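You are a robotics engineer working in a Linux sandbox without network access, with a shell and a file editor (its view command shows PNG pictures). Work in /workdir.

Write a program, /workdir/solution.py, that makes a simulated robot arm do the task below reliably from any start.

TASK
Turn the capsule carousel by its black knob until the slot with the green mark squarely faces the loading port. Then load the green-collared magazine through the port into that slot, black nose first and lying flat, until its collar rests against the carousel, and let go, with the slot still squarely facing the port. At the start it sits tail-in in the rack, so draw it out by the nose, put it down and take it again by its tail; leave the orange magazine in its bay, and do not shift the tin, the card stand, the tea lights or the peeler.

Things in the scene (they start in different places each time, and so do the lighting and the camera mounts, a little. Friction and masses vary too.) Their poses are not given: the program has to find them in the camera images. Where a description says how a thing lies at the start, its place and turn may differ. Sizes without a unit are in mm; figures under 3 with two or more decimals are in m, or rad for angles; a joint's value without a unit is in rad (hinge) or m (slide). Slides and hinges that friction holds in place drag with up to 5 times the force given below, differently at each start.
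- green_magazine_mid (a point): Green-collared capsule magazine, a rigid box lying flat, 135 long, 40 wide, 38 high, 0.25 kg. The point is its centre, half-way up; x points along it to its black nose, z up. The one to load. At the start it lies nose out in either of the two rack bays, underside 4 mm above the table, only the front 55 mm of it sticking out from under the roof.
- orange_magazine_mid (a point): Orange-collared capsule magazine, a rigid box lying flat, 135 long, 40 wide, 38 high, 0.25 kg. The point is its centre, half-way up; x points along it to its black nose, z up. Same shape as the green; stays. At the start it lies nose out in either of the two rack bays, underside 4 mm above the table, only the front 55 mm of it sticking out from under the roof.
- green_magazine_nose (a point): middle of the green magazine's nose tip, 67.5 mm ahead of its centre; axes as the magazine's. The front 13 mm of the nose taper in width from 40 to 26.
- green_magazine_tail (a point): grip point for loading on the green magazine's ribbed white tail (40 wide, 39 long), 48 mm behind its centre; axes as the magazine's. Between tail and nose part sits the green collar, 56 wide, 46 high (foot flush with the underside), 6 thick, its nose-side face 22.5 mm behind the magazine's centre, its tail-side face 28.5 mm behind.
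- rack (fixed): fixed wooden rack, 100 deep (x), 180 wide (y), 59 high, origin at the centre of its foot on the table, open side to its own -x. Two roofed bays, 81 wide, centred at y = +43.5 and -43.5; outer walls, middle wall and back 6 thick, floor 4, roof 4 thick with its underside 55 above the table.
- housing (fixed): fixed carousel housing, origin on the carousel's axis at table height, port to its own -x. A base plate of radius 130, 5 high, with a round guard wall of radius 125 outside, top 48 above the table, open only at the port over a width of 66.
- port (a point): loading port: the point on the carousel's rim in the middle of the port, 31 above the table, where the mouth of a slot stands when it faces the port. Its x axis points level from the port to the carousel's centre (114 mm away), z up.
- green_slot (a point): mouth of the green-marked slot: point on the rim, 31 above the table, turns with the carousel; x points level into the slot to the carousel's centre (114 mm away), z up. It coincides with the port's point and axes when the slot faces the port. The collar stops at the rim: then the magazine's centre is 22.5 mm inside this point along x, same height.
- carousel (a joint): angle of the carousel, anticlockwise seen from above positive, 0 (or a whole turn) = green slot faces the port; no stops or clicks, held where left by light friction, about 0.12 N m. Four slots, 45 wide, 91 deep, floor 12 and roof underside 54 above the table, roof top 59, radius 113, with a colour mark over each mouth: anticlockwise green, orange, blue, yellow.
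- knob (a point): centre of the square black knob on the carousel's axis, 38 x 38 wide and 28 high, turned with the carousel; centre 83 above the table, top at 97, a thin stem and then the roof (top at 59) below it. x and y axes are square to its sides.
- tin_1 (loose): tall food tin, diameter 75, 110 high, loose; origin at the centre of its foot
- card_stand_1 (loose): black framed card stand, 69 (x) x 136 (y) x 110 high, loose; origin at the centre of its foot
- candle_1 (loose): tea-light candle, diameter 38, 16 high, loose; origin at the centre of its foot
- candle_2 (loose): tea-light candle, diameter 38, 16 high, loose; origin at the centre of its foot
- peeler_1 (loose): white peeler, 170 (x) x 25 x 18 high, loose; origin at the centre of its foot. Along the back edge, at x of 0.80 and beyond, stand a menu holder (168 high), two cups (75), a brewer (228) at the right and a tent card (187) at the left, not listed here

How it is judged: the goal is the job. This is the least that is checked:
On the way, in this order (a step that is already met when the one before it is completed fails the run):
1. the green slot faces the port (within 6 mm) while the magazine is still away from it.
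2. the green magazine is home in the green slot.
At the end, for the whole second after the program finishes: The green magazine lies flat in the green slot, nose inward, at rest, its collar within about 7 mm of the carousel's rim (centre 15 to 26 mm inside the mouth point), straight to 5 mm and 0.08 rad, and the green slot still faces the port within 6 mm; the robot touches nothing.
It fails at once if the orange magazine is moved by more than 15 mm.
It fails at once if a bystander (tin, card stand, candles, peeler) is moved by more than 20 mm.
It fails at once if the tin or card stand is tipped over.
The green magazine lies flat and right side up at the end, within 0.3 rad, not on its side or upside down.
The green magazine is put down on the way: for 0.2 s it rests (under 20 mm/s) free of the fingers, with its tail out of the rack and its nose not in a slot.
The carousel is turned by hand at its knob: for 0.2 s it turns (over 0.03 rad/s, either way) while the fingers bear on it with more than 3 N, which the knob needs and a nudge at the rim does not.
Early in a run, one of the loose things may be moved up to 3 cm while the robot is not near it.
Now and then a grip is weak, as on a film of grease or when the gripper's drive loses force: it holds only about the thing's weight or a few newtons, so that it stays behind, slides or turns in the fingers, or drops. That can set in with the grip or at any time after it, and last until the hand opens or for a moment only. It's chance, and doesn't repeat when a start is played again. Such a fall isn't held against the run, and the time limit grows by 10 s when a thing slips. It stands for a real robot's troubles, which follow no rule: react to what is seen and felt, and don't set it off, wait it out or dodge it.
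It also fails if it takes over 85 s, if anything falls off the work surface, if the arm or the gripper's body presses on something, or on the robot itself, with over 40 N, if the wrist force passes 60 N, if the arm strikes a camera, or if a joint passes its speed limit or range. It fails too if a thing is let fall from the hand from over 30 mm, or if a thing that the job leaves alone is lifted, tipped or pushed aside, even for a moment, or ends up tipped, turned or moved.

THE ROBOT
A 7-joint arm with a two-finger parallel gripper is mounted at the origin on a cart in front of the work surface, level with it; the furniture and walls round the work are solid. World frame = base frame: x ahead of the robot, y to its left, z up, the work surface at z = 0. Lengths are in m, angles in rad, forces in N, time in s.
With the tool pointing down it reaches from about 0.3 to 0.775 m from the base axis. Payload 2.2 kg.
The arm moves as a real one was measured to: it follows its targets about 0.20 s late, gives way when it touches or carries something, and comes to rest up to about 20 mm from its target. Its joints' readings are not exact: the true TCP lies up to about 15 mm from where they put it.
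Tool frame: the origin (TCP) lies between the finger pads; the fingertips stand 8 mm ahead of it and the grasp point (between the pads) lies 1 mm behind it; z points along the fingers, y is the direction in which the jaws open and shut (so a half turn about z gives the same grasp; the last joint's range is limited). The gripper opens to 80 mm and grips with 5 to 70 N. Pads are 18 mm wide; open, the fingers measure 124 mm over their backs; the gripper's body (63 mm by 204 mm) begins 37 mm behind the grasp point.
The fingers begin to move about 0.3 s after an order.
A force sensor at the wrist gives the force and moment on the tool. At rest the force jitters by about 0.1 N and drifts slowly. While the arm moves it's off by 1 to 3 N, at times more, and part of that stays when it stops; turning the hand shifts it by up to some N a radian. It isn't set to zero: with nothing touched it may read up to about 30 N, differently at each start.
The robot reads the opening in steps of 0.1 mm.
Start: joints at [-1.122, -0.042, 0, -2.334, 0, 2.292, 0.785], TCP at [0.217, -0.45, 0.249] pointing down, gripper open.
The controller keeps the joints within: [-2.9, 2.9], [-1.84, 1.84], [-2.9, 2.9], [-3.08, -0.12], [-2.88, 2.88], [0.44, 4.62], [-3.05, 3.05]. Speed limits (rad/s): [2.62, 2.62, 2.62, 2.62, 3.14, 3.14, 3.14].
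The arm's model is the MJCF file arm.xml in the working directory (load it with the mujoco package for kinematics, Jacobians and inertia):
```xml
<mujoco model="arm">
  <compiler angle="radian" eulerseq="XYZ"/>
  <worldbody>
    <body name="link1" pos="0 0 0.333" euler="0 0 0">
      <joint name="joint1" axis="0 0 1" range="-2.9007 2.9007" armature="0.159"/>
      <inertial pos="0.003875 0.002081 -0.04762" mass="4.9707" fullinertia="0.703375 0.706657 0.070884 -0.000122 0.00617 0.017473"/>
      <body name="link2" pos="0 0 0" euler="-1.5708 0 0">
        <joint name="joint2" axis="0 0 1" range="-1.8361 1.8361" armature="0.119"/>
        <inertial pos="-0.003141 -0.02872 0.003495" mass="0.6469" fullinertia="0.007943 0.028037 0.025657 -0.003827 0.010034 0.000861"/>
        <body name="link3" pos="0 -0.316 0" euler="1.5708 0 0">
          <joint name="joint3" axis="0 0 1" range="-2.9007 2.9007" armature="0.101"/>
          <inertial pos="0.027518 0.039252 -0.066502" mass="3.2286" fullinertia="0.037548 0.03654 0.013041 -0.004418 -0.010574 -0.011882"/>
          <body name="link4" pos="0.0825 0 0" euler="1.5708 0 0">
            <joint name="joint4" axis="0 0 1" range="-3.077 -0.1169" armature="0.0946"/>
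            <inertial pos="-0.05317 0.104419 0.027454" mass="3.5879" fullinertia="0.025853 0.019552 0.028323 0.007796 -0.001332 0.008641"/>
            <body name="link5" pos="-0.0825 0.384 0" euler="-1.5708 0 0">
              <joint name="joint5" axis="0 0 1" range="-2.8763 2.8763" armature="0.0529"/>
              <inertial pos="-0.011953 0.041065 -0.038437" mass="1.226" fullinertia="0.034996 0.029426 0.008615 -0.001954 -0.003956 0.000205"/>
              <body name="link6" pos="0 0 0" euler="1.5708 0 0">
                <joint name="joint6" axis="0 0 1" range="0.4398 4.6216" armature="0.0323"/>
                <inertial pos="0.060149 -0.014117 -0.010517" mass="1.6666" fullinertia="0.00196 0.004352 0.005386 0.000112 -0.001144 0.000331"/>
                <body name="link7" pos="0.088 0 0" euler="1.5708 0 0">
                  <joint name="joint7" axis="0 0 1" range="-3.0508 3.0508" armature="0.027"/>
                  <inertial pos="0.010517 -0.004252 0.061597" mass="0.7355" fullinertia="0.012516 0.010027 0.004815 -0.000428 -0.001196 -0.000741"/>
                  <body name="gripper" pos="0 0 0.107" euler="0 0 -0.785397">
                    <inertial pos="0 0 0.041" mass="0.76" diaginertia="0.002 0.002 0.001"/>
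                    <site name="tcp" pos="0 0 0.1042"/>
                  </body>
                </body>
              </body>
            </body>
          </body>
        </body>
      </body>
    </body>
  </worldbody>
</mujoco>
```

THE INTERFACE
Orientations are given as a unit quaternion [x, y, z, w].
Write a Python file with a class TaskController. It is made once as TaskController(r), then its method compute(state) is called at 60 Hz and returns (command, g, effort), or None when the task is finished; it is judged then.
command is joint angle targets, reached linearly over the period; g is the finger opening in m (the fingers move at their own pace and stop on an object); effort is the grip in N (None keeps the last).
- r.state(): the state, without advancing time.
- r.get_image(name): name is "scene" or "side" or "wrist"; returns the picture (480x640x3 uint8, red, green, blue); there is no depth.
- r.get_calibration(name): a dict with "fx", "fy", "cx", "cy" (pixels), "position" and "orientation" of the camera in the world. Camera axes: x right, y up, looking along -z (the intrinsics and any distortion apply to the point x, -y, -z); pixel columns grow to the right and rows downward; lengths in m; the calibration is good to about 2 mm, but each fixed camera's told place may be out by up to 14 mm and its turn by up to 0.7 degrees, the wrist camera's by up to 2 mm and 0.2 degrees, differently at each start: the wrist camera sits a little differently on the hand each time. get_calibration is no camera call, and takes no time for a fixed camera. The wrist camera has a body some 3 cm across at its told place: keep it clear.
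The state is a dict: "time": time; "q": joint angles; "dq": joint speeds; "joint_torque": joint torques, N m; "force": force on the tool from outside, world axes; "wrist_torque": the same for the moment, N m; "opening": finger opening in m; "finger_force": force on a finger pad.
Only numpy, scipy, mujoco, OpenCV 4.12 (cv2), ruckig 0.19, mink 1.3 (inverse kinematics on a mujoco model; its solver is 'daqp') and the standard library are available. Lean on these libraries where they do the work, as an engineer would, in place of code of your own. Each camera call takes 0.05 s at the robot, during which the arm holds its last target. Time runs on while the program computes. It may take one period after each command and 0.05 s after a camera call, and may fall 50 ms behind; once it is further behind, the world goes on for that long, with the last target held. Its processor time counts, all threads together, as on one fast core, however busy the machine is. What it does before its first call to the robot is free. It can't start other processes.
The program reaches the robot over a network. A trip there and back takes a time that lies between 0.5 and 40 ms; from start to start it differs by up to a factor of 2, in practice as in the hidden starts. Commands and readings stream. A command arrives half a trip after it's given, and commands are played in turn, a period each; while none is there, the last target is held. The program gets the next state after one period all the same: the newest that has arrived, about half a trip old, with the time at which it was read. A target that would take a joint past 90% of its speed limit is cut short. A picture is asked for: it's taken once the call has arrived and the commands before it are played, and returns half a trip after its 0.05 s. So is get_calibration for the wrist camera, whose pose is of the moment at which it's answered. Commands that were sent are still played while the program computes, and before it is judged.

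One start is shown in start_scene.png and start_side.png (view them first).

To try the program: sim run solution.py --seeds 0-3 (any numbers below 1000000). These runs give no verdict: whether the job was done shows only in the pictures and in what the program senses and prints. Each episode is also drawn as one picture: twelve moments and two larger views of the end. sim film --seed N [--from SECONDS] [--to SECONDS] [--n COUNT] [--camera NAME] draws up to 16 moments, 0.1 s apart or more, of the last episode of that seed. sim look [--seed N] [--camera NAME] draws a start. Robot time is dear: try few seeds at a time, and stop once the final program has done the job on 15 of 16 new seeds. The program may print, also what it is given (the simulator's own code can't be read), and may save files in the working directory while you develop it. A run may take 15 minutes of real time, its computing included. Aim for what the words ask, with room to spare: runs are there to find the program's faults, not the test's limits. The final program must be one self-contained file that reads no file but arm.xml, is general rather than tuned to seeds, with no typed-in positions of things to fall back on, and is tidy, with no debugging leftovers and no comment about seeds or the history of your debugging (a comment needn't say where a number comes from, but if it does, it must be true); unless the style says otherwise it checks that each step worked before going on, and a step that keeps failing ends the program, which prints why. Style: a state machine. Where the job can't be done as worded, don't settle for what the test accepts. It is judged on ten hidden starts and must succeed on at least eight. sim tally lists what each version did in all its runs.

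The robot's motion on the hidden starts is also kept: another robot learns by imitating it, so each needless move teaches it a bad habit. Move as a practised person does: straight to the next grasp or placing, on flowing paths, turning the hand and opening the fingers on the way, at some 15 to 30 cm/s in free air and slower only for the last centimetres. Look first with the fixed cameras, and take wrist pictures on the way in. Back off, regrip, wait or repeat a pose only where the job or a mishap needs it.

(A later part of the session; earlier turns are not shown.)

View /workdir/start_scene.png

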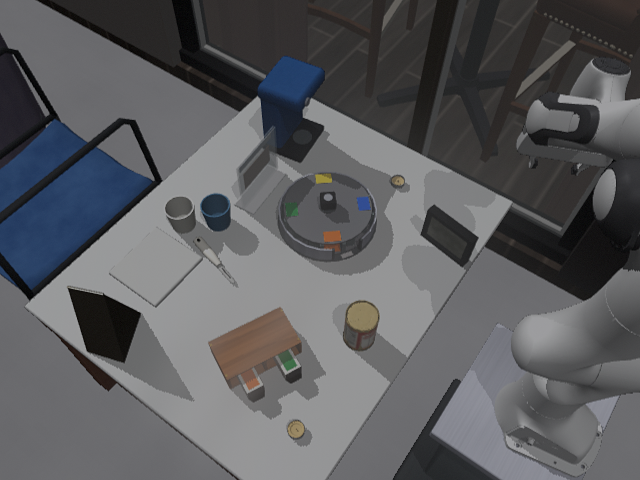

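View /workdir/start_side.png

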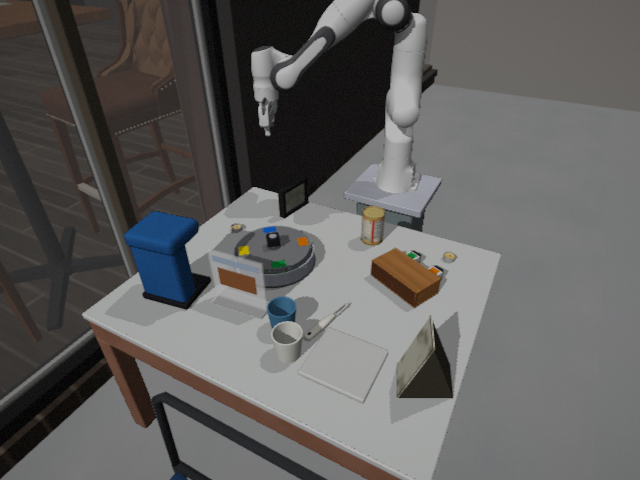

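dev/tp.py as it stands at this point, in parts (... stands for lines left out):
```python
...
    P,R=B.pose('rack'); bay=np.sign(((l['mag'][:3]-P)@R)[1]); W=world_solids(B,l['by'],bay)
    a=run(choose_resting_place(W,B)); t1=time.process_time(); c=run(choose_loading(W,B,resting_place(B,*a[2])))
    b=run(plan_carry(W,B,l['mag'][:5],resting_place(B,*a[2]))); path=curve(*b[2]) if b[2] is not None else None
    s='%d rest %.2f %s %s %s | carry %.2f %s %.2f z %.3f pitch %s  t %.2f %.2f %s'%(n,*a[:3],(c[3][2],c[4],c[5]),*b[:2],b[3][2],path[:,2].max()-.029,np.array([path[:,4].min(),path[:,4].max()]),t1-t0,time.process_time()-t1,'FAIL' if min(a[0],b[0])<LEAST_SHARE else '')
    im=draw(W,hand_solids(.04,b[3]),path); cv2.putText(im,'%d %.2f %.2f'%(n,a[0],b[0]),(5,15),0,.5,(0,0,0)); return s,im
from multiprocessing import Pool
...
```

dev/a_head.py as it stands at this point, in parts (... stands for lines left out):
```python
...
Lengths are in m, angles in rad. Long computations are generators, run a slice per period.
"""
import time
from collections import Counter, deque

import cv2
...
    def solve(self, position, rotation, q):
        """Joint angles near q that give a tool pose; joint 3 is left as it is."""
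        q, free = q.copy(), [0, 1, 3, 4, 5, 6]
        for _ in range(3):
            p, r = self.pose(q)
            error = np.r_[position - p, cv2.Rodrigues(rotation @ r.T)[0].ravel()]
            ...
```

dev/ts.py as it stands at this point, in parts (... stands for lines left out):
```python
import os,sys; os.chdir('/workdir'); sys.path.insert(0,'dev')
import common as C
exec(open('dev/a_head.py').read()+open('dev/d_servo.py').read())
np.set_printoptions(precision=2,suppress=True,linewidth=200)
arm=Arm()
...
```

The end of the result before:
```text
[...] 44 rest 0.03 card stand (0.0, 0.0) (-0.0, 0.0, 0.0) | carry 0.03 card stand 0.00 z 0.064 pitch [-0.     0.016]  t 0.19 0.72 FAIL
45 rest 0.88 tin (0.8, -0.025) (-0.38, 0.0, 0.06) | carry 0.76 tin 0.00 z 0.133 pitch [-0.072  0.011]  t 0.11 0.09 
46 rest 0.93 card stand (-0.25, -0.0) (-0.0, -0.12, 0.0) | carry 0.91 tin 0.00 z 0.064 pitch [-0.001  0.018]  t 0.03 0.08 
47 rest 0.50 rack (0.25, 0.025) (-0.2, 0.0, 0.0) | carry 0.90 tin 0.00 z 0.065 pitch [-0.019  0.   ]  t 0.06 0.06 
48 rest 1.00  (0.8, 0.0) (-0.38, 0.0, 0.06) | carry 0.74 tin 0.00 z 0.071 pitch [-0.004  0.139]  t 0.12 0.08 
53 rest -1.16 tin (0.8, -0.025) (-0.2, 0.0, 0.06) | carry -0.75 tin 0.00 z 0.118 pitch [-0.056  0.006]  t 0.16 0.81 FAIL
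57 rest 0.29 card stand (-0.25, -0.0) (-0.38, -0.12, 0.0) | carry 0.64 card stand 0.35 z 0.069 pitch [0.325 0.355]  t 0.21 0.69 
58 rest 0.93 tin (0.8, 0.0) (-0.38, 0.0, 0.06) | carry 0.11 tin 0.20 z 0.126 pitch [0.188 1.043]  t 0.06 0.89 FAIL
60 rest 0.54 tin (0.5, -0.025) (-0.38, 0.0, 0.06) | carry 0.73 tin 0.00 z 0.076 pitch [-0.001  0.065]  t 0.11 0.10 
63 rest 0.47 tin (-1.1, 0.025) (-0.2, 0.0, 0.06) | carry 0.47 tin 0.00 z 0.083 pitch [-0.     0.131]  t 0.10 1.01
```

```bash
cd /workdir/dev; python - <<'E'
s=open('c_plan.py').read()
s=s.replace("FIRM = 0.35","""# Where the hand has no room behind the tail, the magazine is started into the slot held just ahead
# of its collar, as far as STARTED_DEPTH, and only then taken by the tail.
MIDDLE_GRIPS = tuple((-0.006, 0.009, -lean) for lean in (0.0, 0.38))
STARTED_DEPTH = 0.046
FIRM = 0.35""")
s=s.replace("    for grip in TAIL_GRIPS:\n        take = hand_on(magazine, grip)\n        reach = Planner(world, hand_solids(OPEN)).tightest(np.linspace(raised(take, 0.04), take, 3))\n",
"""    for grip in TAIL_GRIPS + MIDDLE_GRIPS:
        take, by_tail = hand_on(magazine, grip), grip in TAIL_GRIPS
        reach = Planner(world, hand_solids(OPEN)).tightest(np.linspace(raised(take, 0.04), take, 3))
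        if not by_tail:
            reach = min(reach, choose_last_grip(world, belief, in_port(belief, STARTED_DEPTH))[:2])
""")
s=s.replace("price = 0.8 * abs(slant) + 0.2 * abs(grip[2])","price = 0.8 * abs(slant) + 0.2 * abs(grip[2]) + 0.8 * (not by_tail)")
s=s.replace("            inside = [hand_on(in_port(belief, d, slant), grip) for d in np.arange(entry_depth(slant), 0.09, 0.009)]\n","            depths = np.linspace(entry_depth(slant), HOME_DEPTH if by_tail else STARTED_DEPTH, 12)\n            inside = [hand_on(in_port(belief, depth, slant), grip) for depth in depths]\n")
s=s.replace("(share < LEAST_SHARE)\n\n\ndef choose_loading",'''2 * (share < LEAST_SHARE)


def choose_last_grip(world, belief, magazine):
    """Tail grip on a magazine that is partly in the slot: (share of clearance, tightest thing, grip)."""
    options = []
    for grip in TAIL_GRIPS:
        take, home = hand_on(magazine, grip), hand_on(in_port(belief, HOME_DEPTH), grip)
        poses = np.vstack([raised(take, 0.04), np.linspace(take, home, 6)])
        options.append((*Planner(world, hand_solids(OPEN)).tightest(poses, ignore=CAROUSEL), grip))
    return max(options, key=lambda option: merit_of(option[0], 0.2 * abs(option[2][2])))


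def choose_loading''')
s=s.replace("np.interp(depth, (0.045, 0.075), (1, 0))","np.interp(depth, (0.03, 0.06), (1, 0))")
s=s.replace("""            found = (*self.tightest(curve(*points)), points)
""","""            if 0 < self.tightest(curve(*points))[0] < 0.65:
                points = yield from self.smooth(points, FIRM * 4)
            found = (*self.tightest(curve(*points)), points)
""")
s=s.replace("steep *= self.binding","steep *= self.binding")
s=s.replace("for shift in (0.0, -0.025, 0.025)","for shift in (0.0, -0.025, 0.025)").replace("(0.25, 0.5, 0.8, 1.1)","(0.25, 0.5, 0.8, 1.1, 1.45)")
open('c_plan.py','w').write(s)
s=open('tp.py').read()
s=s.replace("(c[3][2],c[4],c[5])","(c[3][2],c[4],c[5],'MID') if c[3] in MIDDLE_GRIPS else (c[3][2],c[4],c[5])")
open('tp.py','w').write(s)
E
python tp.py | awk '$3<0.6 || /FAIL/ || /carry (-|0\.[0-5])/ || !/ \(-0.[0-9]*, 0.0, 0.0\) \|/' | cut -c1-150;  python tp.py "[2,3,11,32,35,44,53,58,16,14,57,63]" >/dev/null
```

View /workdir/pics/z.png

```text
2 rest 0.29 tin (0.25, -0.025) (-0.38, 0.25, 0.0, 'MID') | carry 0.68 tin 0.00 z 0.128 pitch [-0.101  0.102]  t 0.11 0.07 
3 rest -1.50 card stand (0.0, 0.0) (-0.0, 0.0, 0.0) | carry -1.26 card stand 0.00 z 0.257 pitch [-0.267  0.013]  t 0.22 0.76 FAIL
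11 rest 0.37 tin (1.1, 0.025) (-0.38, 0.12, 0.0) | carry 0.70 tin 0.20 z 0.095 pitch [0.198 0.871]  t 0.08 0.39 
12 rest 1.00  (-0.25, -0.0) (-0.2, -0.25, 0.0) | carry 0.96 orange magazine 0.00 z 0.018 pitch [-0.001  0.005]  t 0.10 0.03 
14 rest 1.00  (0.0, 0.0) (-0.0, 0.0, 0.0) | carry -0.86 tin 0.35 z 0.148 pitch [0.32  0.636]  t 0.02 0.81 FAIL
15 rest 1.00  (0.5, 0.025) (-0.0, 0.12, 0.0) | carry 0.89 tin 0.00 z 0.113 pitch [-0.004  0.621]  t 0.07 0.10 
16 rest 1.00  (0.0, 0.0) (-0.0, 0.0, 0.0) | carry 0.10 orange magazine 0.20 z 0.085 pitch [0.174 0.297]  t 0.02 0.61 FAIL
19 rest 0.50 rack (0.0, 0.0) (-0.2, 0.0, 0.0) | carry 0.86 tin 0.00 z 0.065 pitch [-0.01   0.006]  t 0.07 0.06 
21 rest 1.00  (-0.5, 0.025) (-0.2, 0.0, 0.06) | carry 0.98 tin 0.00 z 0.026 pitch [-0.     0.028]  t 0.12 0.04 
29 rest 0.87 tin (-0.25, -0.025) (-0.38, -0.12, 0.0) | carry 0.81 tin 0.00 z 0.071 pitch [-0.    0.37]  t 0.11 0.05 
32 rest 0.94 tin (0.25, 0.025) (-0.38, 0.0, 0.0, 'MID') | carry 0.96 tin 0.00 z 0.027 pitch [-0.011  0.003]  t 0.08 0.04 
35 rest -1.88 tin (0.0, 0.0) (-0.0, 0.0, 0.0) | carry -1.81 tin 0.00 z 0.308 pitch [-0.222  0.016]  t 0.20 0.56 FAIL
40 rest 0.99 tin (-0.8, -0.0) (-0.38, 0.0, 0.06) | carry 0.83 tin 0.00 z 0.101 pitch [-0.041  0.026]  t 0.15 0.11 
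42 rest 0.43 card stand (0.0, 0.0) (-0.0, 0.0, 0.0) | carry 0.43 card stand 0.00 z 0.106 pitch [-0.004  0.369]  t 0.15 1.14 
44 rest 0.03 card stand (0.0, 0.0) (-0.0, 0.0, 0.0) | carry 0.03 card stand 0.00 z 0.065 pitch [-0.001  0.014]  t 0.22 0.93 FAIL
45 rest 0.88 tin (0.8, -0.025) (-0.38, 0.0, 0.06) | carry 0.94 tin 0.00 z 0.064 pitch [-0.003  0.004]  t 0.14 0.09 
47 rest 0.50 rack (0.25, 0.025) (-0.2, 0.0, 0.0) | carry 0.98 tin 0.00 z 0.061 pitch [-0.     0.143]  t 0.10 0.10 
48 rest 1.00  (0.8, 0.0) (-0.38, 0.0, 0.06) | carry 0.74 tin 0.00 z 0.071 pitch [-0.004  0.139]  t 0.17 0.08 
53 rest -0.56 tin (0.25, 0.0) (-0.38, 0.12, 0.0, 'MID') | carry 0.21 tin 0.00 z 0.132 pitch [-0.107  0.006]  t 0.18 0.91 FAIL
57 rest 0.21 card stand (-0.25, -0.0) (-0.38, -0.12, 0.0) | carry 0.64 card stand 0.35 z 0.069 pitch [0.323 0.378]  t 0.24 0.90 
58 rest 0.93 tin (0.8, 0.0) (-0.38, 0.0, 0.06) | carry 0.06 tin 0.35 z 0.130 pitch [0.288 1.128]  t 0.09 0.95 FAIL
60 rest 1.00  (0.0, 0.0) (-0.38, 0.0, 0.0, 'MID') | carry 0.93 tin 0.00 z 0.075 pitch [-0.002  0.066]  t 0.12 0.10 
63 rest 0.47 tin (-1.1, 0.025) (-0.2, 0.0, 0.06) | carry 0.47 tin 0.00 z 0.083 pitch [-0.     0.129]  t 0.18 1.24
```

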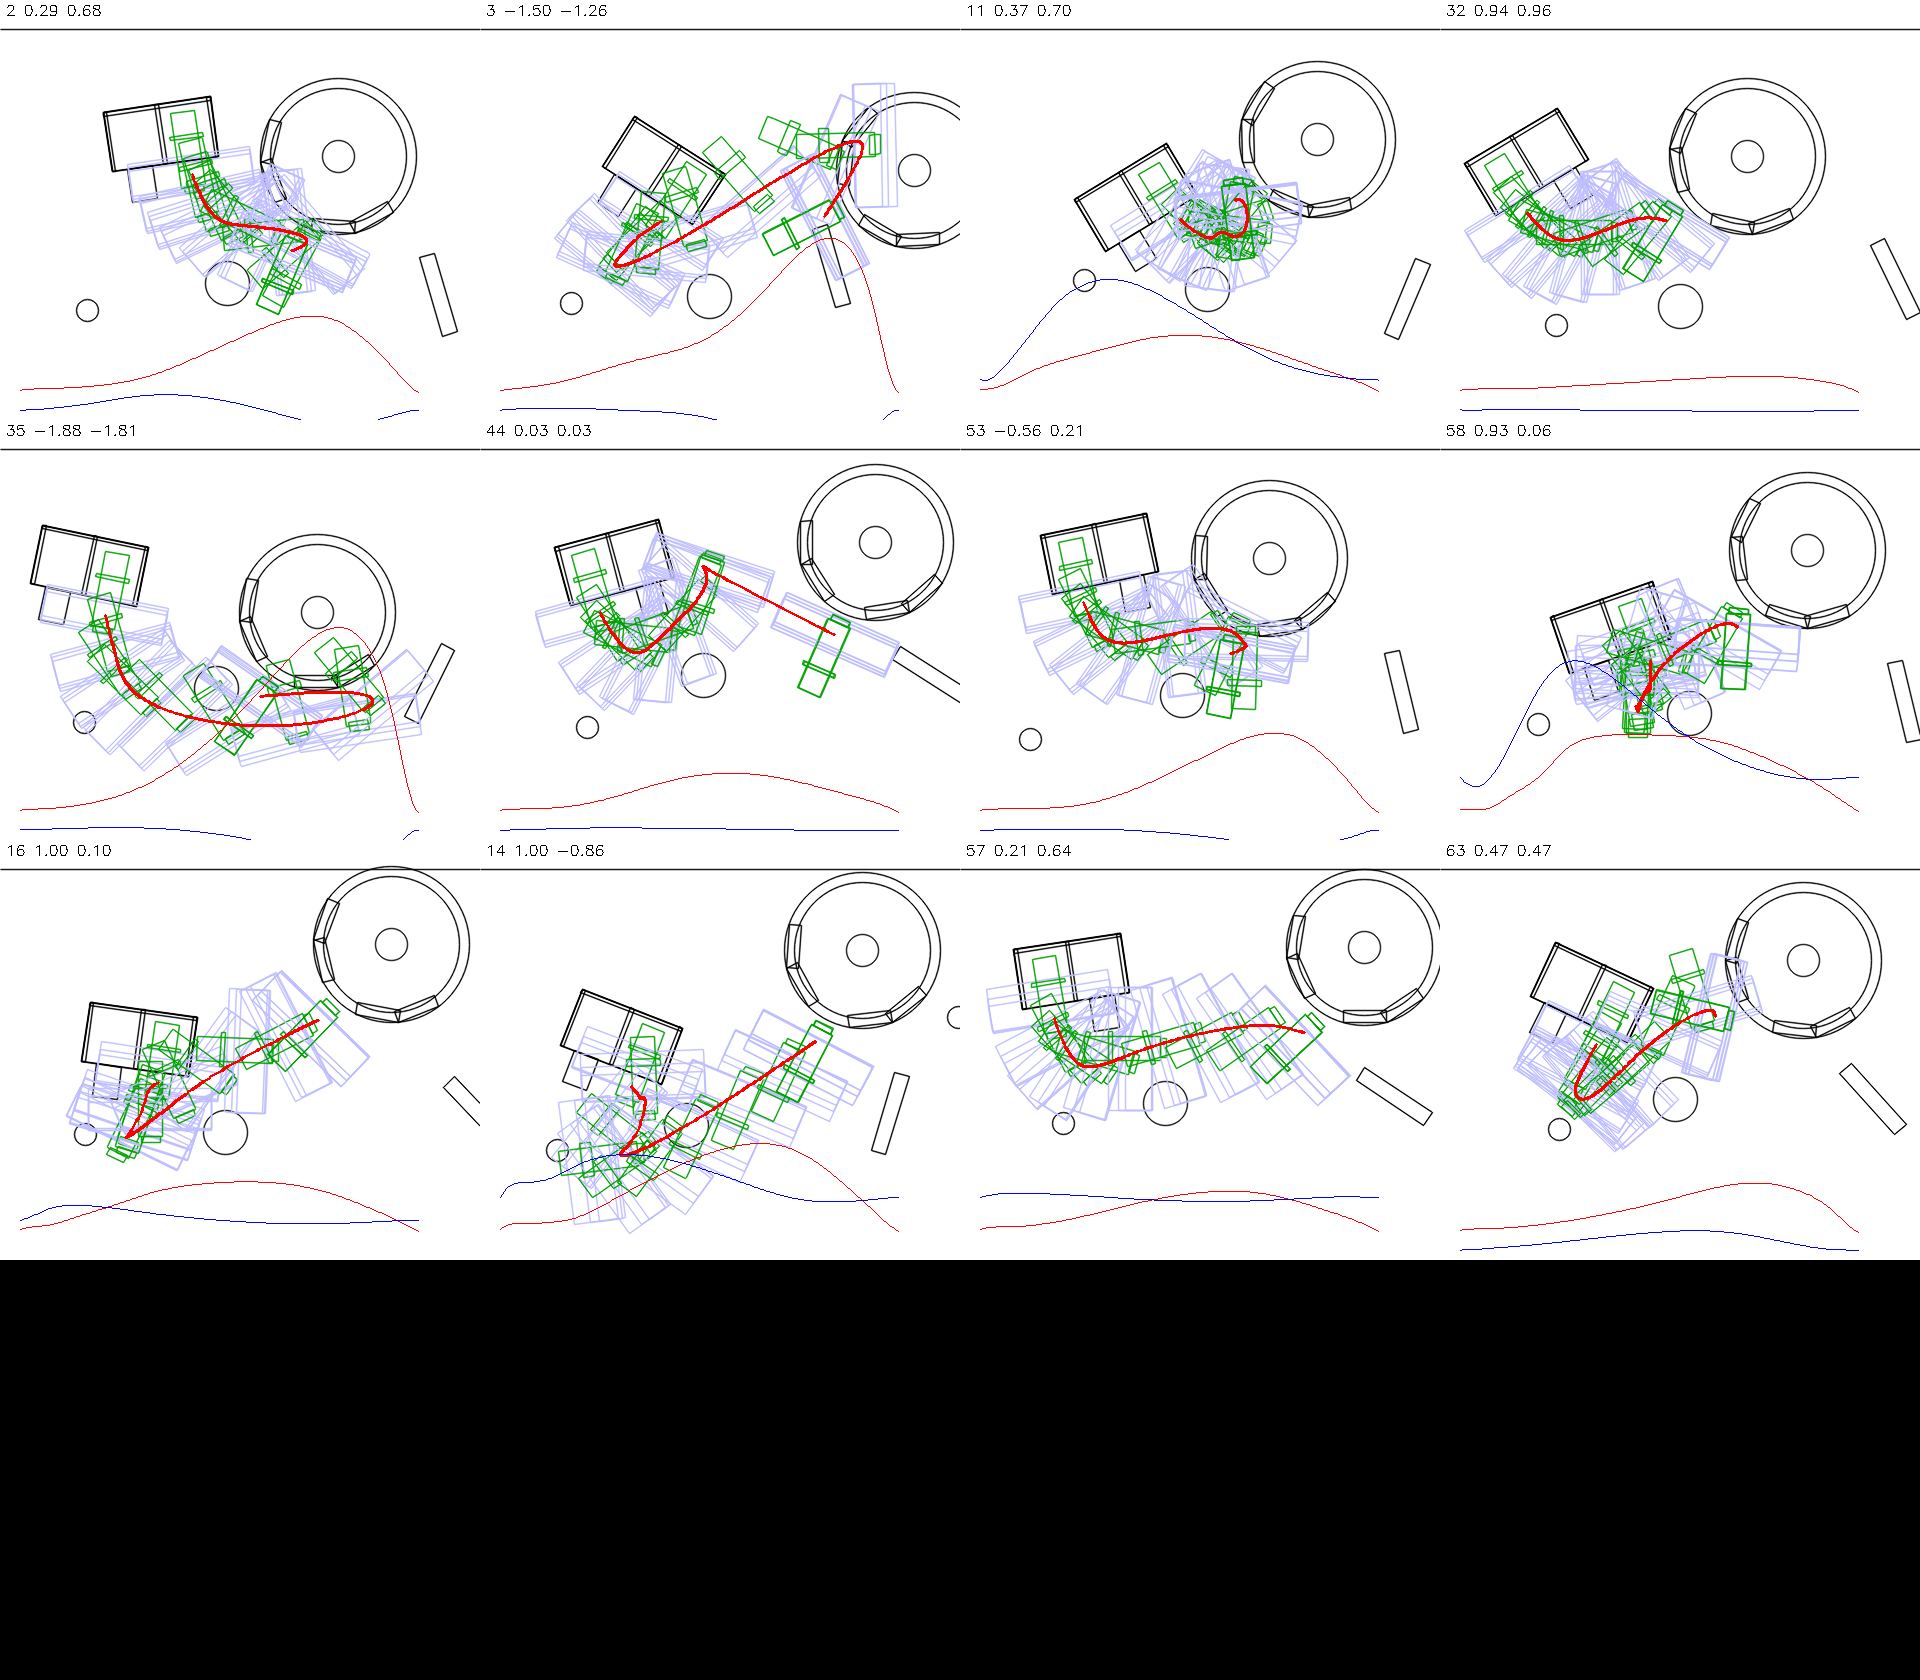

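```bash
cd /workdir/dev; python - <<'E'
def rep(s,a,b):
    assert a in s, a
    return s.replace(a,b)
s=open('c_plan.py').read()
s=rep(s,"""            if 0 < self.tightest(curve(*points))[0] < 0.65:
                points = yield from self.smooth(points, FIRM * 4)
            found = (*self.tightest(curve(*points)), points)
""","""            found = self.rated(points)
            if -0.3 < found[0] < ROOMY:
                firmer = self.rated((yield from self.smooth(points, FIRM * 4)))
                found = max(found, firmer, key=lambda option: option[0])
""")
s=rep(s,"    def best_of(",'''    def rated(self, points):
        return (*self.tightest(curve(*points)), points)

    def best_of(''').replace("> 0.65:","> ROOMY:")
s=rep(s,"ROOM, LEAST_SHARE = 0.016, 0.2  # clearance wanted from a loose thing, and the share of it that must remain","ROOM = 0.016  # clearance wanted from a loose thing\nROOMY, TIGHT = 0.62, 0.2  # shares of the wanted clearance: good enough; only as a last resort")
s=s.replace("LEAST_SHARE","TIGHT").replace("0.8 * (not by_tail)","1.0 * (not by_tail)").replace("18, 100","18, 120")
s=rep(s,"2 * (share < TIGHT)","2 * (share < TIGHT) - 2 * (share < 0)")
s+='''def plan_job(world, belief, magazine):
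    """Where to put the magazine down and how to get it there."""
    share, thing, place = yield from choose_resting_place(world, belief)
    if share < 0:
        return Plan(f"the {thing} leaves no room to bring the magazine into the port", None, None, None)
    share, thing, route, grip = yield from plan_carry(world, belief, magazine, resting_place(belief, *place))
    return Plan(f"the {thing} leaves no room to draw the magazine out" if share < 0 else None, place, route, grip)


'''
s=rep(s,"def attitudes(",'Plan = namedtuple("Plan", "obstacle place route grip")\n\n\ndef attitudes(').replace("\n\n\nPlan =","\n\nPlan =")
open('c_plan.py','w').write(s)
s=open('a_head.py').read(); s=rep(s,"Counter, deque","Counter, deque, namedtuple"); open('a_head.py','w').write(s)
s=open('tp.py').read(); s=s.replace("LEAST_SHARE","0"); open('tp.py','w').write(s)

s=open('d_servo.py').read()
s=rep(s,"def timed(path, limit):","def timed(path, limit, careful):")
s=rep(s,"Sets off and arrives gently and slows down in bends.","Slows down in bends and, if `careful`, over the last centimetres.")
s=rep(s,"    speed = np.minimum(np.minimum(limit, 0.03 + 3.5 * (along[-1] - along)), 0.02 + np.sqrt(0.6 / (bend + 1e-3)))\n","    speed = np.minimum(limit, 0.02 + np.sqrt(0.9 / (bend + 1e-3)))\n    if careful:\n        speed = np.minimum(speed, 0.025 + 3.0 * (along[-1] - along))\n")
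s=rep(s,"def start(self, path, limit):","def start(self, path, limit, careful=True):").replace("timed(path, limit), 0.0","timed(path, limit, careful), 0.0")
open('d_servo.py','w').write(s)

s=open('b_vision.py').read()
s=rep(s,'''        if score * (1 - 0.1 * abs(turned)) > best_score:
            best_score = score * (1 - 0.1 * abs(turned))
            best = np.array([*(top.place(at) + half), guess[2], guess[3] + turned, 0])
        yield
    return best
''','''        if score * (1 - 0.1 * abs(turned)) > best_score:
            best_score = score * (1 - 0.1 * abs(turned))
            best = np.array([*(top.place(at) + half), guess[2], guess[3] + turned, 0])
        yield
    within = best is not None and np.abs(best - guess)[:2].max() < reach - 2 * top.cell
    return best if within else None
''')
s=rep(s,"def find_discs(view, radius, z, count, taken):","def find_discs(view, radius, z, count, taken, least_score):").replace("score.max() > 0.35","score.max() > least_score")
s=rep(s,"def find_card_stand(view):","def find_card_stand(view, least_cover):").replace("best, best_cover = None, 0.6","best, best_cover = None, least_cover")
s=rep(s,'''def find_bystanders(view, axis, rack):
    """Where the tin, the tea lights and the card stand are, as lists."""''','''def find_bystanders(view, axis, rack, whole):
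    """Where the tin, the tea lights and the card stand are, as lists; if `whole`, only those in full view."""''')
s=s.replace("1, taken[:1])","1, taken[:1], 0.85 if whole else 0.35)").replace("2, taken)","2, taken, 0.6 if whole else 0.35)").replace("find_card_stand(view)\n","find_card_stand(view, 0.85 if whole else 0.6)\n")
open('b_vision.py','w').write(s)

s=open('e_task.py').read()
s=rep(s,"        self.route = self.place = self.slant = None\n","        self.entry = 0.0, 0.0  # slant and rise of the way into the port\n        self.planning = self.plan = None\n")
s=rep(s,"        due = self.state","        while self.planning is not None and time.process_time() < self.deadline:\n            next(self.planning, None)\n        due = self.state")
s=rep(s,"    TRIES = 5","    TRIES = 6")
s=rep(s,'''    def think(self, computation, meanwhile=lambda: None):''','''    def start_planning(self):
        """Plans the carry in the time that the states leave over."""
        def work():
            self.plan = yield from plan_job(self.world(), self.belief, self.magazine)
            self.planning = None

        self.plan, self.planning = None, work()

    def think(self, computation):''').replace("                    meanwhile()\n","")
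a=s.index("    def observe_bystanders"); b=s.index("    # -------------------------------------------------------------- acting")
s=s[:a]+'''    def observe_bystanders(self):
        """Looks where the loose things are now; what the arm hides stays where it was.

        Returns whether any has moved."""
        belief, moved = self.belief, False
        view = belief.view((yield from self.picture("scene")))
        seen = yield from self.think(find_bystanders(view, belief["axis"], belief["rack"], bool(self.bystanders)))
        for kind, places in seen.items():
            known = self.bystanders.get(kind, [])
            apart = np.array([np.linalg.norm((old - new)[:2]) for old in known for new in places])
            apart = apart.reshape(len(known), len(places))
            moved |= bool(np.any(apart.min(axis=0, initial=1) > 0.006))
            self.bystanders[kind] = places + [old for old, row in zip(known, apart) if np.all(row > 0.05)]
        if not self.bystanders["tin"]:
            raise Failure("the tin is not to be seen, so there is no telling what is in the way")
        return moved

    def observe_magazine(self, shot, reach, spin):
        """Finds the free magazine within reach (m) and spin of where it was."""
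        belief, rough = self.belief, self.magazine
        if reach > 0:
            rough = yield from self.think(match_magazine(belief.view(shot), rough, reach, spin, belief["axis"]))
        if rough is None:
            return False
        in_slot = is_in_slot(belief, rough)
        belief.reset("magazine", [*rough, 0], [0.006, 0.006, 0.005, 0.06, 0.06 if in_slot else 0.02, 0.01])
        if not (yield from self.observe(shot, "magazine", MAGAZINE, 0.005, 13)):
            return False
        self.magazine = belief["magazine"][:5]
        if not in_slot and depth_in_rack(belief, self.magazine) < 0 and self.magazine[2] < HALF_HEIGHT + 0.003:
            self.magazine[[2, 4]] = HALF_HEIGHT, 0
        self.say(f"#lies {np.round(belief['magazine'], 4).tolist()} rough {np.round(rough, 3)}")
        return True

    def observe_grip(self, droops=(0.0,)):
        """The grip as the wrist camera sees it, or None; tries each droop of the free end in turn."""
        shot = yield from self.picture("wrist")
        hand, (x, z, pitch) = self.hand(shot.q), self.grip
        for droop in droops:
            expected = magazine_in(hand, (x, z, pitch - np.sign(x) * droop))
            self.belief.reset("magazine", [*expected, 0], [0.005, 0.005, 0.005, 0.03, 0.1, 0.02])
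            if (yield from self.observe(shot, "magazine", MAGAZINE, 0.004, 22 if x > 0 else 10)):
                self.say(f"#in hand {np.round(np.subtract(grip_of(hand, self.belief['magazine']), self.grip), 4)}")
                return grip_of(hand, self.belief["magazine"])
        return None

    def is_grip_kept(self, seen, droop):
        return seen is not None and np.all(np.abs(np.subtract(seen, self.grip)) < (0.005, 0.004, droop))

'''+s[b:]
s=rep(s,'''    def follow(self, path, limit):
        """Follows a path to its end, or until something is in the way."""
        resting_force = self.force
        self.motion.start(path, limit)
''','''    def go(self, *points, limit=0.12, careful=True):
        """Moves by way of the points to the last, or until something is in the way."""
        resting_force = self.force
        self.motion.start(curve(self.motion.pose, *points), limit, careful)
''')
s=rep(s,'''    def go(self, *points, limit=0.12):
        yield from self.follow(curve(self.motion.pose, *points), limit)

''','')
s=rep(s,"def close_in(self, width, look=None):","def close_in(self, width, look=None, meanwhile=()):").replace("Calls look() twice on the way in. Returns","Calls look() twice on the way in and runs `meanwhile` as the fingers close.\n        Returns")
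s=rep(s,"        self.opening = 0.0\n","        self.opening = 0.0\n        yield from meanwhile\n")
s=rep(s,"        self.opening, self.servo.load = OPEN, 0.0\n","        self.opening, self.servo.load, self.servo.free = OPEN, 0.0, np.zeros(7)\n")
a=s.index("    def set_down"); b=s.index("    # -------------------------------------------------------------- states")
s=s[:a]+'''    def nearest_on(self, path):
        return np.linalg.norm((path - self.motion.pose) * Planner.SCALE, axis=1).argmin()

    def laid_down(self, hand):
        """Where the magazine would lie if it were lowered from a hand pose."""
        magazine = magazine_in(hand, self.grip)
        magazine[[2, 4]] = HALF_HEIGHT + RACK_FLOOR * (depth_in_rack(self.belief, magazine) > 0.02), 0
        return magazine

    def set_down(self, path):
        """Lays the magazine, if it is still in the fingers, on the nearest clear spot of its path."""
        if self.state["opening"] > 2 * HALF_WIDTH - 0.005:
            planner, here = Planner(self.world(), hand_solids(OPEN, self.grip)), self.nearest_on(path)

            def is_clear(k):
                landing = hand_on(self.laid_down(path[k]), self.grip)
                return planner.tightest(np.linspace(path[k], landing, 6))[0] > 0.4

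            stops = sorted(range(here % 6, len(path), 6), key=lambda k: abs(k - here - 2))
            stop = next(filter(is_clear, stops), len(path) - 1)
            self.magazine = self.laid_down(path[stop])
            way = path[np.linspace(here, stop, abs(stop - here) // 3 + 1).astype(int)]
            yield from self.go(*way, hand_on(self.magazine, self.grip), limit=0.12)
        yield from self.release()

'''+s[b:]
s=rep(s,"        return self.take_knob\n\n    def take_knob","        self.magazine = self.in_bay()\n        return self.take_knob\n\n    def take_knob")
s=rep(s,"        return self.turn_knob if (yield from self.close_in(KNOB_WIDTH, look)) else self.regain_knob\n","""        good = yield from self.close_in(KNOB_WIDTH, look, self.look_round())
        return self.turn_knob if good else self.regain_knob

    def look_round(self):
        \"\"\"Keeps the loose things, and the plan for the magazine in its bay, up to date.\"\"\"
        moved = yield from self.observe_bystanders()
        if moved and self.grip is None:
            self.magazine = self.in_bay()
            self.start_planning()
""")
s=rep(s,"for within in (0.0012, 0.0015, 0.002):","for _ in range(3):").replace("self.slot_faces_port(within):","self.slot_faces_port(0.002):").replace("                yield from self.observe_bystanders()\n                yield from self.release()","                yield from self.look_round()\n                yield from self.release()")
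s=rep(s,"0.14 - self.motion.pose[2]), limit=FAST)","0.14 - self.motion.pose[2]), limit=FAST, careful=False)")
a=s.index("    def take_nose"); b=s.index("        belief.reset(\"magazine\", [*self.magazine, 0], [0.004")
s=s[:a]+'''    def take_nose(self):
        """Goes to the nose and grips it, once there is a plan for the carry."""
        belief, motion = self.belief, self.motion
        untouched = self.grip is None
        if untouched:
            self.magazine = self.in_bay()
            self.set_off_to(hand_on(self.magazine, self.plan and self.plan.grip or NOSE_GRIPS[0]))
            if not (yield from self.check_slot_in_passing()):
                yield from self.brake()
                return self.take_knob
        else:
            self.start_planning()
        while self.plan is None:
            motion.held = motion.way_left < 0.2
            yield
        if self.plan.obstacle:
            raise Failure(self.plan.obstacle)
        grip = self.plan.grip
        self.say(f"#plan {self.plan.place} {grip}")
        if not untouched:
            self.set_off_to(hand_on(self.magazine, grip))
        motion.held = False
        motion.aim(hand_on(self.magazine, grip))
'''+s[b:]
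s=rep(s,"self.close_in(2 * HALF_WIDTH, look)","self.close_in(2 * HALF_WIDTH, look, self.observe_bystanders())")
a=s.index("    def carry"); b=s.index("    def load(")
s=s[:a]+'''    def carry(self):
        """Draws the magazine out, brings it round and puts it down before the port."""
        motion = self.motion
        resting = resting_place(self.belief, *self.plan.place)
        share, thing, path = yield from self.think(self.path_to(resting))
        self.say(f"#path {share:.2f} {thing} grip {np.round(self.grip, 4)}")
        if share < 0:
            self.say(f"the {thing} is in the way")
            yield from self.set_down(curve(*self.plan.route))
            return self.find_magazine
        motion.start(path, Planner(self.world(), hand_solids(2 * HALF_WIDTH, self.grip)).safe_speeds(path))
        self.servo.load, resting_force = WEIGHT, self.force
        last_look, seen = self.state["time"], self.grip
        while motion.time_left > 0.15:
            yield
            since, jolt = self.state["time"] - last_look, np.linalg.norm(self.forces[-1] - self.forces[0]) > 3
            if not self.holding() or np.linalg.norm(self.force - resting_force) > 18:
                seen = None
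            elif motion.time_left > 0.4 and (since > 0.7 or since > 0.25 and jolt):
                last_look, seen = self.state["time"], (yield from self.observe_grip((0, 0.2, 0.4)))
            if not self.is_grip_kept(seen, 0.05):
                return (yield from self.recover_carry(path, seen))
        self.magazine = resting
        yield from self.release()
        return self.find_magazine

    def path_to(self, resting):
        """Fits the planned route to the grip and the things as they now are: (share, thing, path)."""
        start, route = self.motion.pose, self.plan.route
        goal = raised(hand_on(resting, self.grip), -0.0005)
        planner = Planner(self.world(), hand_solids(2 * HALF_WIDTH, self.grip))
        route = route + np.linspace(start - route[0], goal - route[-1], len(route))
        options = [planner.rated((yield from planner.smooth(route, FIRM)))]
        if options[0][0] < ROOMY:
            options.append(planner.rated((yield from planner.smooth(route, FIRM * 4))))
        if max(option[0] for option in options) < TIGHT:
            magazine = magazine_in(start, self.grip)
            guesses = carry_guesses(planner, magazine, self.grip, goal, depth_in_rack(self.belief, magazine))
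            options.append((yield from planner.best_of(guesses)))
        share, thing, points = max(options, key=lambda option: option[0])
        return share, thing, curve(*points)

    def recover_carry(self, path, seen):
        """Carries on with a magazine that has turned but hangs firm again; else lays it down."""
        self.say("the magazine has slipped or caught")
        self.magazine = self.laid_down(self.hand())
        yield from self.brake()
        if seen is not None and self.holding():
            taken, self.grip = self.grip, seen
            firm = self.is_grip_kept((yield from self.observe_grip()), 0.02)
            hanging = magazine_in(self.hand(), seen)
            aloft = hanging[2] - HALF_HEIGHT - HALF_LENGTH * abs(np.sin(hanging[4])) > RACK_FLOOR + 0.002
            if firm and aloft and np.all(np.abs(np.subtract(seen, taken)) < (0.008, 0.006, 0.45)):
                ahead = path[min(self.nearest_on(path) + 5, len(path) - 2)::4]
                route = Planner.spread(self.motion.pose, *ahead[:-1], raised(path[-1], 0.008), path[-1])
                self.plan = self.plan._replace(route=route)
                return self.carry
            self.grip = taken
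        yield from self.set_down(path)
        return self.find_magazine

    def find_magazine(self):
        """Sees, from where the hand has let go, how the magazine lies."""
        behind_collar = self.grip[0] < COLLAR_X[0]
        if (yield from self.observe_magazine((yield from self.picture("wrist")), 0 if behind_collar else 0.04, 0.25)):
            return self.take_nose if depth_in_rack(self.belief, self.magazine) > 0 else self.take_tail
        return self.look_over

    def take_tail(self):
        """Takes the magazine for loading, if the way from there into the slot is clear."""
        if is_in_slot(self.belief, self.magazine):
            share, thing, grip = choose_last_grip(self.world(), self.belief, self.magazine)
            if share < 0:
                raise Failure(f"the {thing} leaves no room to take the tail")
        else:
            _, share, thing, grip, *self.entry = yield from self.think(
                choose_loading(self.world(), self.belief, self.magazine))
            if share < 0:
                return self.take_nose
        self.say(f"#tail {share:.2f} {thing} {grip} {self.entry}")
        self.set_off_to(hand_on(self.magazine, grip))
        good = yield from self.close_in(2 * HALF_WIDTH)
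        self.grip = grip_of(self.hand(), self.magazine)
        return self.load if good else self.find_magazine

'''+s[b:]
a=s.index("    def load("); b=s.index("    def look_over")
s=s[:a]+'''    def load(self):
        """Lifts the magazine to the slot's height and pushes it in until the collar is felt."""
        belief, motion, grip, (slant, rise) = self.belief, self.motion, self.grip, self.entry
        by_tail, entry = grip[0] < COLLAR_X[0], entry_depth(slant)

        def at(depth, higher=0.0):
            return hand_on(in_port(belief, depth, slant, SLOT_Z + higher), grip)

        def depth_of(hand):
            return nose_in_port(belief, magazine_in(hand, grip))[0]

        def push(lead_in, higher=0.0):
            depths = np.arange(depth_of(lead_in[-1]) + 0.001, HOME_DEPTH + 0.012 if by_tail else STARTED_DEPTH, 0.001)
            inside = np.array([at(depth, higher * np.interp(depth, (0.005, 0.03), (1, 0))) for depth in depths])
            planner = Planner(self.world(), hand_solids(2 * HALF_WIDTH, grip))
            nearing = np.linalg.norm((lead_in - lead_in[-1]) * Planner.SCALE, axis=1)
            motion.start(np.vstack([lead_in, inside]), np.r_[
                np.minimum(0.035 + 3 * nearing, planner.safe_speeds(lead_in)),
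                np.interp(depths, (0.006, 0.025, HOME_DEPTH - 0.018, HOME_DEPTH - 0.003),
                          (0.035, 0.09 - 0.1 * abs(slant), 0.09, 0.02))])

        def resisted(resting_force):
            depth = depth_of(self.hand())
            self.servo.free = np.ones(7) * (depth < 0.02 or slant != 0 and depth < 0.06)
            allowed = 3 if depth > HOME_DEPTH - 0.003 else 7 if depth < 0.01 else 12
            return (self.force - resting_force) @ heading(belief["port"][0]) > allowed

        self.servo.load, way = WEIGHT, None
        if is_in_slot(belief, self.magazine):
            push(curve(motion.pose, at(min(depth_of(motion.pose) + 0.002, HOME_DEPTH)), samples=10))
        else:
            way = way_to_port(belief, motion.pose, grip, slant, rise, 100)
            push(way)
            yield from self.wait(lambda: np.linalg.norm((motion.pose - way[-1])[:3]) < 0.005 or not self.holding())
            if not self.holding() or not self.is_grip_kept((yield from self.observe_grip()), 0.03):
                self.say("the magazine has slipped in the fingers")
                yield from self.put_back(way)
                return self.find_magazine

        for higher in (0.0025, -0.0025, None):
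            resting_force = self.force
            yield from self.wait(lambda: resisted(resting_force) or motion.still or not self.holding())
            depth = depth_of(motion.pose if motion.still and not by_tail else self.hand())
            self.say(f"#stopped {1e3 * (HOME_DEPTH - depth):.1f} short, force {np.round(self.force - resting_force, 1)}")
            if depth > 0.01 or higher is None or not self.holding():
                break
            self.say("the nose has caught at the mouth")
            yield from self.brake()
            yield from self.go(at(entry, higher))
            if not self.is_grip_kept((yield from self.observe_grip()), 0.03):
                break
            push(motion.pose[None], higher)
        if depth < 0.03 and way is not None:
            yield from self.put_back(way)
            return self.look_over
        self.magazine = in_port(belief, min(depth, HOME_DEPTH), slant, SLOT_Z - 0.002)
        motion.start(curve(motion.pose, at(depth + 0.001, -0.001)), 0.1, careful=False)
        yield from self.release()
        return self.look_over if by_tail else self.find_magazine

    def put_back(self, way):
        """Backs the magazine out of the port and lays it where it was taken from."""
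        held_at = self.laid_down(self.hand())
        yield from self.brake()
        if self.state["opening"] > 2 * HALF_WIDTH - 0.005:
            yield from self.go(*way[self.nearest_on(way)::-4], way[0], limit=0.1)
        else:
            self.magazine = held_at
        yield from self.release()

'''+s[b:]
s=rep(s,"(1, 1, 1, 1, 0), limit=FAST)","(1, 1, 1, 1, 0),\n                               limit=FAST, careful=False)").replace("raised(over, self.TRAVEL_Z), limit=FAST)","raised(over, self.TRAVEL_Z), limit=FAST, careful=False)")
open('e_task.py','w').write(s)
s=open('c_plan.py').read()
s=rep(s,"    def spread(self, *waypoints):","    @classmethod\n    def spread(cls, *waypoints):").replace("axis=0) * self.SCALE, axis=1) + 1e-6","axis=0) * cls.SCALE, axis=1) + 1e-6").replace("np.linspace(0, 1, self.POINTS - 1)","np.linspace(0, 1, cls.POINTS - 1)")
s=rep(s,'''grip, goal, draw):
    """Ways to the hand pose `goal`: `draw` ahead, straight or swerving, then on at some height."""
    start = hand_on(magazine, grip)''','''grip, goal, in_rack):
    """Ways to the hand pose `goal`: out of the rack, straight or swerving, then on at some height."""
    start, draw = hand_on(magazine, grip), max(in_rack + 0.012, 0)''')
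s=rep(s,"""            draw = max(depth_in_rack(belief, magazine) + 0.012, 0)
            found = yield from planner.best_of(carry_guesses(planner, magazine, grip, hand_on(resting, grip), draw))""","""            guesses = carry_guesses(magazine, grip, hand_on(resting, grip), depth_in_rack(belief, magazine))
            found = yield from planner.best_of(guesses)""").replace("def carry_guesses(planner, ","def carry_guesses(").replace("yield planner.spread","yield Planner.spread")
open('c_plan.py','w').write(s)
s=open('e_task.py').read(); s=s.replace("carry_guesses(planner, ","carry_guesses("); open('e_task.py','w').write(s)
s=open('tv.py').read(); s=s.replace("B['rack']))","B['rack'],False))"); open('tv.py','w').write(s)
s=open('wrap.py').read()
s=s.replace("            B=s.belief; print(","""            s.PICS+=[(s.state['time']+.1,c,s.robot.get_image(c),None,None,None) for c in('scene','side')]
            B=s.belief; print(""").replace("    def picture(s","""    def observe_bystanders(s):
        m=yield from super().observe_bystanders(); s.say('#by %s %s'%(m,{k:(np.array(v)*1e3).round().astype(int).tolist() for k,v in s.bystanders.items()})); return m
    def picture(s""")
open('wrap.py','w').write(s)
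E
python tp.py | grep FAIL; sh build.sh; cd ..; sim run dev/logged.py --seeds 3,11,32,12
```

```text
3 rest -1.50 card stand (0.0, 0.0) (-0.0, 0.0, 0.0) | carry -1.26 card stand 0.00 z 0.127 pitch [-0.075  0.011]  t 0.25 0.97 FAIL
14 rest 1.00  (0.0, 0.0) (-0.0, 0.0, 0.0) | carry -0.86 tin 0.35 z 0.076 pitch [0.317 0.432]  t 0.03 1.11 FAIL
35 rest -1.88 tin (0.0, 0.0) (-0.0, 0.0, 0.0) | carry -1.81 tin 0.00 z 0.307 pitch [-0.221  0.002]  t 0.22 0.64 FAIL
53 rest -1.16 tin (0.8, -0.025) (-0.2, 0.0, 0.06) | carry -0.75 tin 0.00 z 0.131 pitch [-0.057  0.039]  t 0.20 0.86 FAIL
seed 3: ran (25.67 s)
  peaks (forces smoothed over 0.04 s; joint_speed as a share of its limit): {'wrist_N': 7.9, 'joint_speed': 0.63}
  printed:
      0.0 s  survey
      0.1 s  take_knob
      3.4 s  #by True {'tin': [[374, 94]], 'tea light': [[328, 328]], 'card stand': [[356, -256, 1856]]}
      3.9 s  turn_knob
      6.0 s  the green slot is -0.3 mm from the port
      6.1 s  #by False {'tin': [[374, 94]], 'tea light': [[328, 328]], 'card stand': [[356, -256, 1855]]}
      6.5 s  take_nose
      7.7 s  the green slot is -0.1 mm from the port
      7.7 s  #plan (0.25, -0.025) (0.038, 0.01, 0.0)
      9.2 s  #by True {'tin': [[373, 95]], 'tea light': [[524, -371], [328, 328]], 'card stand': [[356, -256, 1855]]}
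      9.6 s  carry
      9.6 s  #path 0.74 tin grip [0.0383 0.0105 0.0008]
     10.5 s  #in hand [ 0.0001 -0.0002 -0.0045]
     11.2 s  #in hand [ 0.0002 -0.0003  0.0036]
     11.9 s  #in hand [ 0.0002 -0.0002 -0.0035]
     12.6 s  #in hand [ 0.0004 -0.0005 -0.0044]
     13.3 s  #in hand [ 0.0004 -0.0004 -0.0038]
     14.2 s  find_magazine
     14.3 s  #lies [0.3921, 0.0015, 0.0191, 5.8942, -0.0039, 0.0008] rough [3.930e-01 2.000e-03 1.900e-02 5.883e+00 0.000e+00]
     14.3 s  take_tail
     14.3 s  #tail 0.26 tin (-0.006, 0.009, -0.38) [0.25, 0.0]
     15.9 s  load
     16.6 s  #in hand [0.0002 0.0001 0.0016]
     18.2 s  #stopped 45.0 short, force [ 0.2 -0.2  0. ]
     18.7 s  find_magazine
     18.8 s  #lies [0.4717, -0.0088, 0.0281, 5.6788, -0.1059, 0.0009] rough [ 0.471 -0.006  0.031  5.679  0.   ]
     18.8 s  take_tail
     18.8 s  #tail 0.44 tin (-0.049, 0.009, -0.38) [0.25, 0.0]
     20.1 s  load
     22.3 s  #stopped 1.4 short, force [-2.6  1.7 -2.5]
     22.8 s  look_over
     24.2 s  #lies [0.5108, -0.0341, 0.0319, 5.6246, -0.0204, -0.0001] rough [ 0.512 -0.035  0.031  5.632  0.   ]
     24.2 s  the collar is 1.2 mm from the rim
     24.2 s  the green slot is -1.2 mm from the port
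     24.2 s  done
    joints [ 0.0004  0.0037  0.0075 -0.0078  0.03    0.0017 -0.0019] wrist [-0.0006  0.0006  0.0005  0.0012 -0.0001 -0.0002] scene [-0.0006 -0.0049  0.0033 -0.0051  0.0011  0.0038]
    log r_6407
seed 11: ran (26.72 s)
  peaks (forces smoothed over 0.04 s; joint_speed as a share of its limit): {'wrist_N': 7.26, 'joint_speed': 0.53}
  printed:
      0.0 s  survey
      0.1 s  take_knob
      3.4 s  #by True {'tin': [[376, 72]], 'tea light': [[391, 277]], 'card stand': [[361, -261, 1189]]}
      3.9 s  turn_knob
      6.1 s  the green slot is -0.8 mm from the port
      6.2 s  #by False {'tin': [[376, 73]], 'tea light': [[392, 277]], 'card stand': [[362, -260, 1182]]}
      6.7 s  take_nose
      8.0 s  the green slot is -1.1 mm from the port
      8.0 s  #plan (1.1, 0.025) (0.032, 0.012, 0.2)
      9.7 s  #by True {'tin': [[376, 73]], 'tea light': [[390, 279], [506, -408]], 'card stand': [[362, -260, 1182]]}
     10.1 s  carry
     10.1 s  #path 0.58 tin grip [0.0327 0.0125 0.2005]
     11.0 s  #in hand [-0.0025  0.0008  0.0263]
     11.7 s  #in hand [-0.0005  0.     -0.0067]
     12.4 s  #in hand [-0.0004  0.     -0.0031]
     13.1 s  #in hand [-0.0003 -0.0001 -0.0024]
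     13.4 s  #in hand [-0.0004 -0.0001 -0.0029]
     13.7 s  #in hand [-0.0003 -0.0001 -0.0032]
     14.4 s  #in hand [-0.0003 -0.     -0.0033]
     15.1 s  #in hand [-0.0002 -0.     -0.003 ]
     16.2 s  find_magazine
     16.3 s  #lies [0.4939, 0.0214, 0.019, 6.4183, -0.0083, 0.0022] rough [0.495 0.021 0.019 6.411 0.   ]
     16.3 s  take_tail
     16.3 s  #tail 0.67 tin (-0.049, 0.009, -0.38) [0.12, 0.06]
     18.6 s  load
     21.1 s  #in hand [ 0.0004  0.0006 -0.0239]
     23.3 s  #stopped 1.3 short, force [-1.9  2.4  0.8]
     23.8 s  look_over
     25.2 s  #lies [0.5755, -0.034, 0.0316, 5.3116, -0.0332, -0.0001] rough [ 0.576 -0.034  0.031  5.31   0.   ]
     25.2 s  the collar is 0.7 mm from the rim
     25.2 s  the green slot is -0.9 mm from the port
     25.2 s  done
    joints [ 0.0013  0.0006  0.0106 -0.0123  0.0264  0.0063  0.0007] wrist [ 0.0012  0.0003  0.0001  0.     -0.0017 -0.0006] scene [ 0.0055  0.0033  0.0076 -0.0042 -0.0031  0.0019]
    log r_10982
seed 32: ran (25.53 s)
  peaks (forces smoothed over 0.04 s; joint_speed as a share of its limit): {'wrist_N': 8.73, 'joint_speed': 0.53}
  printed:
      0.0 s  survey
      0.1 s  take_knob
      3.3 s  #by True {'tin': [[354, 85]], 'tea light': [[321, 291]], 'card stand': [[393, -270, 2203]]}
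      3.7 s  turn_knob
      6.5 s  the green slot is -0.4 mm from the port
      6.7 s  #by False {'tin': [[356, 81]], 'tea light': [[322, 287]], 'card stand': [[393, -270, 2203]]}
      7.1 s  take_nose
      8.4 s  the green slot is +0.9 mm from the port
      8.4 s  #plan (0.25, 0.025) (0.038, 0.01, 0.0)
     10.1 s  #by True {'tin': [[356, 81]], 'tea light': [[321, 287], [567, -378]], 'card stand': [[393, -270, 2203]]}
     10.5 s  carry
     10.5 s  #path 0.96 tin grip [0.0383 0.0104 0.0009]
     11.3 s  #in hand [-0.0014 -0.0006 -0.0054]
     12.1 s  #in hand [-0.0012 -0.0007 -0.0034]
     12.8 s  #in hand [-0.0011 -0.0008 -0.0014]
     13.5 s  #in hand [-0.0011 -0.0008 -0.0025]
     14.4 s  find_magazine
     14.5 s  #lies [0.4661, 0.1224, 0.0191, 5.7475, 0.0046, 0.001] rough [0.468 0.122 0.019 5.738 0.   ]
     14.5 s  take_tail
     14.5 s  #tail 1.00  (-0.006, 0.009, -0.38) [0.0, 0.0]
     16.2 s  load
     17.1 s  #in hand [ 0.0008 -0.0002  0.0125]
     18.3 s  #stopped 44.1 short, force [ 0.4 -0.1  0.1]
     18.8 s  find_magazine
     18.9 s  #lies [0.5089, 0.0681, 0.0289, 5.4811, -0.0901, 0.0013] rough [0.507 0.069 0.031 5.488 0.   ]
     18.9 s  take_tail
     18.9 s  #tail 1.00  (-0.049, 0.009, -0.38) [0.0, 0.0]
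     20.1 s  load
     22.1 s  #stopped 1.9 short, force [-2.1  2.3 -1.7]
     22.6 s  look_over
     24.0 s  #lies [0.5412, 0.0352, 0.034, 5.4961, -0.0282, 0.0] rough [0.545 0.035 0.031 5.568 0.   ]
     24.0 s  the collar is 1.8 mm from the rim
     24.0 s  the green slot is +1.1 mm from the port
     24.0 s  done
    joints [-0.0018  0.0193  0.0167  0.0233  0.0245 -0.0169  0.0049] wrist [-0.001   0.0015  0.0002  0.0037  0.     -0.0002] scene [ 0.0105 -0.0014  0.0052 -0.0069 -0.0076  0.0036]
    log r_5863
seed 12: ran (22.32 s)
  peaks (forces smoothed over 0.04 s; joint_speed as a share of its limit): {'wrist_N': 10.09, 'joint_speed': 0.56}
  printed:
      0.0 s  survey
      0.1 s  take_knob
      3.9 s  #by True {'tin': [[351, 51]], 'tea light': [[408, 347]], 'card stand': [[388, -269, 2210]]}
      4.4 s  turn_knob
      7.3 s  the green slot is -1.1 mm from the port
      7.4 s  #by False {'tin': [[352, 51]], 'tea light': [[408, 345]], 'card stand': [[388, -269, 2210]]}
      7.9 s  take_nose
      9.2 s  the green slot is -0.9 mm from the port
      9.2 s  #plan (-0.25, -0.0) (0.038, 0.01, 0.0)
     10.8 s  #by True {'tin': [[350, 51]], 'tea light': [[551, -381], [408, 345]], 'card stand': [[388, -269, 2210]]}
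     11.2 s  carry
     11.2 s  #path 1.00  grip [0.0384 0.01   0.0009]
     12.0 s  #in hand [-0.0005 -0.0003  0.0001]
     12.8 s  #in hand [-0.0002 -0.0005 -0.0015]
     13.5 s  #in hand [-0.0001 -0.0005 -0.0003]
     14.6 s  find_magazine
     14.7 s  #lies [0.5008, 0.1124, 0.0192, 5.1326, -0.0007, 0.0011] rough [0.501 0.112 0.019 5.134 0.   ]
     14.7 s  take_tail
     14.7 s  #tail 0.87 tin (-0.049, 0.009, -0.0) [-0.12, 0.0]
     16.2 s  load
     17.0 s  #in hand [ 0.0005 -0.0002 -0.0195]
     19.1 s  #stopped 0.7 short, force [-2.   2.4  0.5]
     19.6 s  look_over
     20.8 s  #lies [0.5589, 0.0111, 0.0321, 5.3909, -0.0234, 0.0005] rough [0.56  0.011 0.031 5.464 0.   ]
     20.8 s  the collar is 2.0 mm from the rim
     20.8 s  the green slot is -1.6 mm from the port
     20.8 s  done
    joints [-0.0008  0.0058  0.0067 -0.006   0.03    0.0019 -0.0027] wrist [-0.001   0.001   0.0003  0.0006 -0.0008 -0.0005] scene [ 0.0021 -0.003   0.0061 -0.0078 -0.0002 -0.0016]
    log r_5426
seed 3 drawn, picture: /workdir/pics/film_75_3.png
seed 11 drawn, picture: /workdir/pics/film_75_11.png
seed 12 drawn, picture: /workdir/pics/film_75_12.png
seed 32 drawn, picture: /workdir/pics/film_75_32.png
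4 run
```

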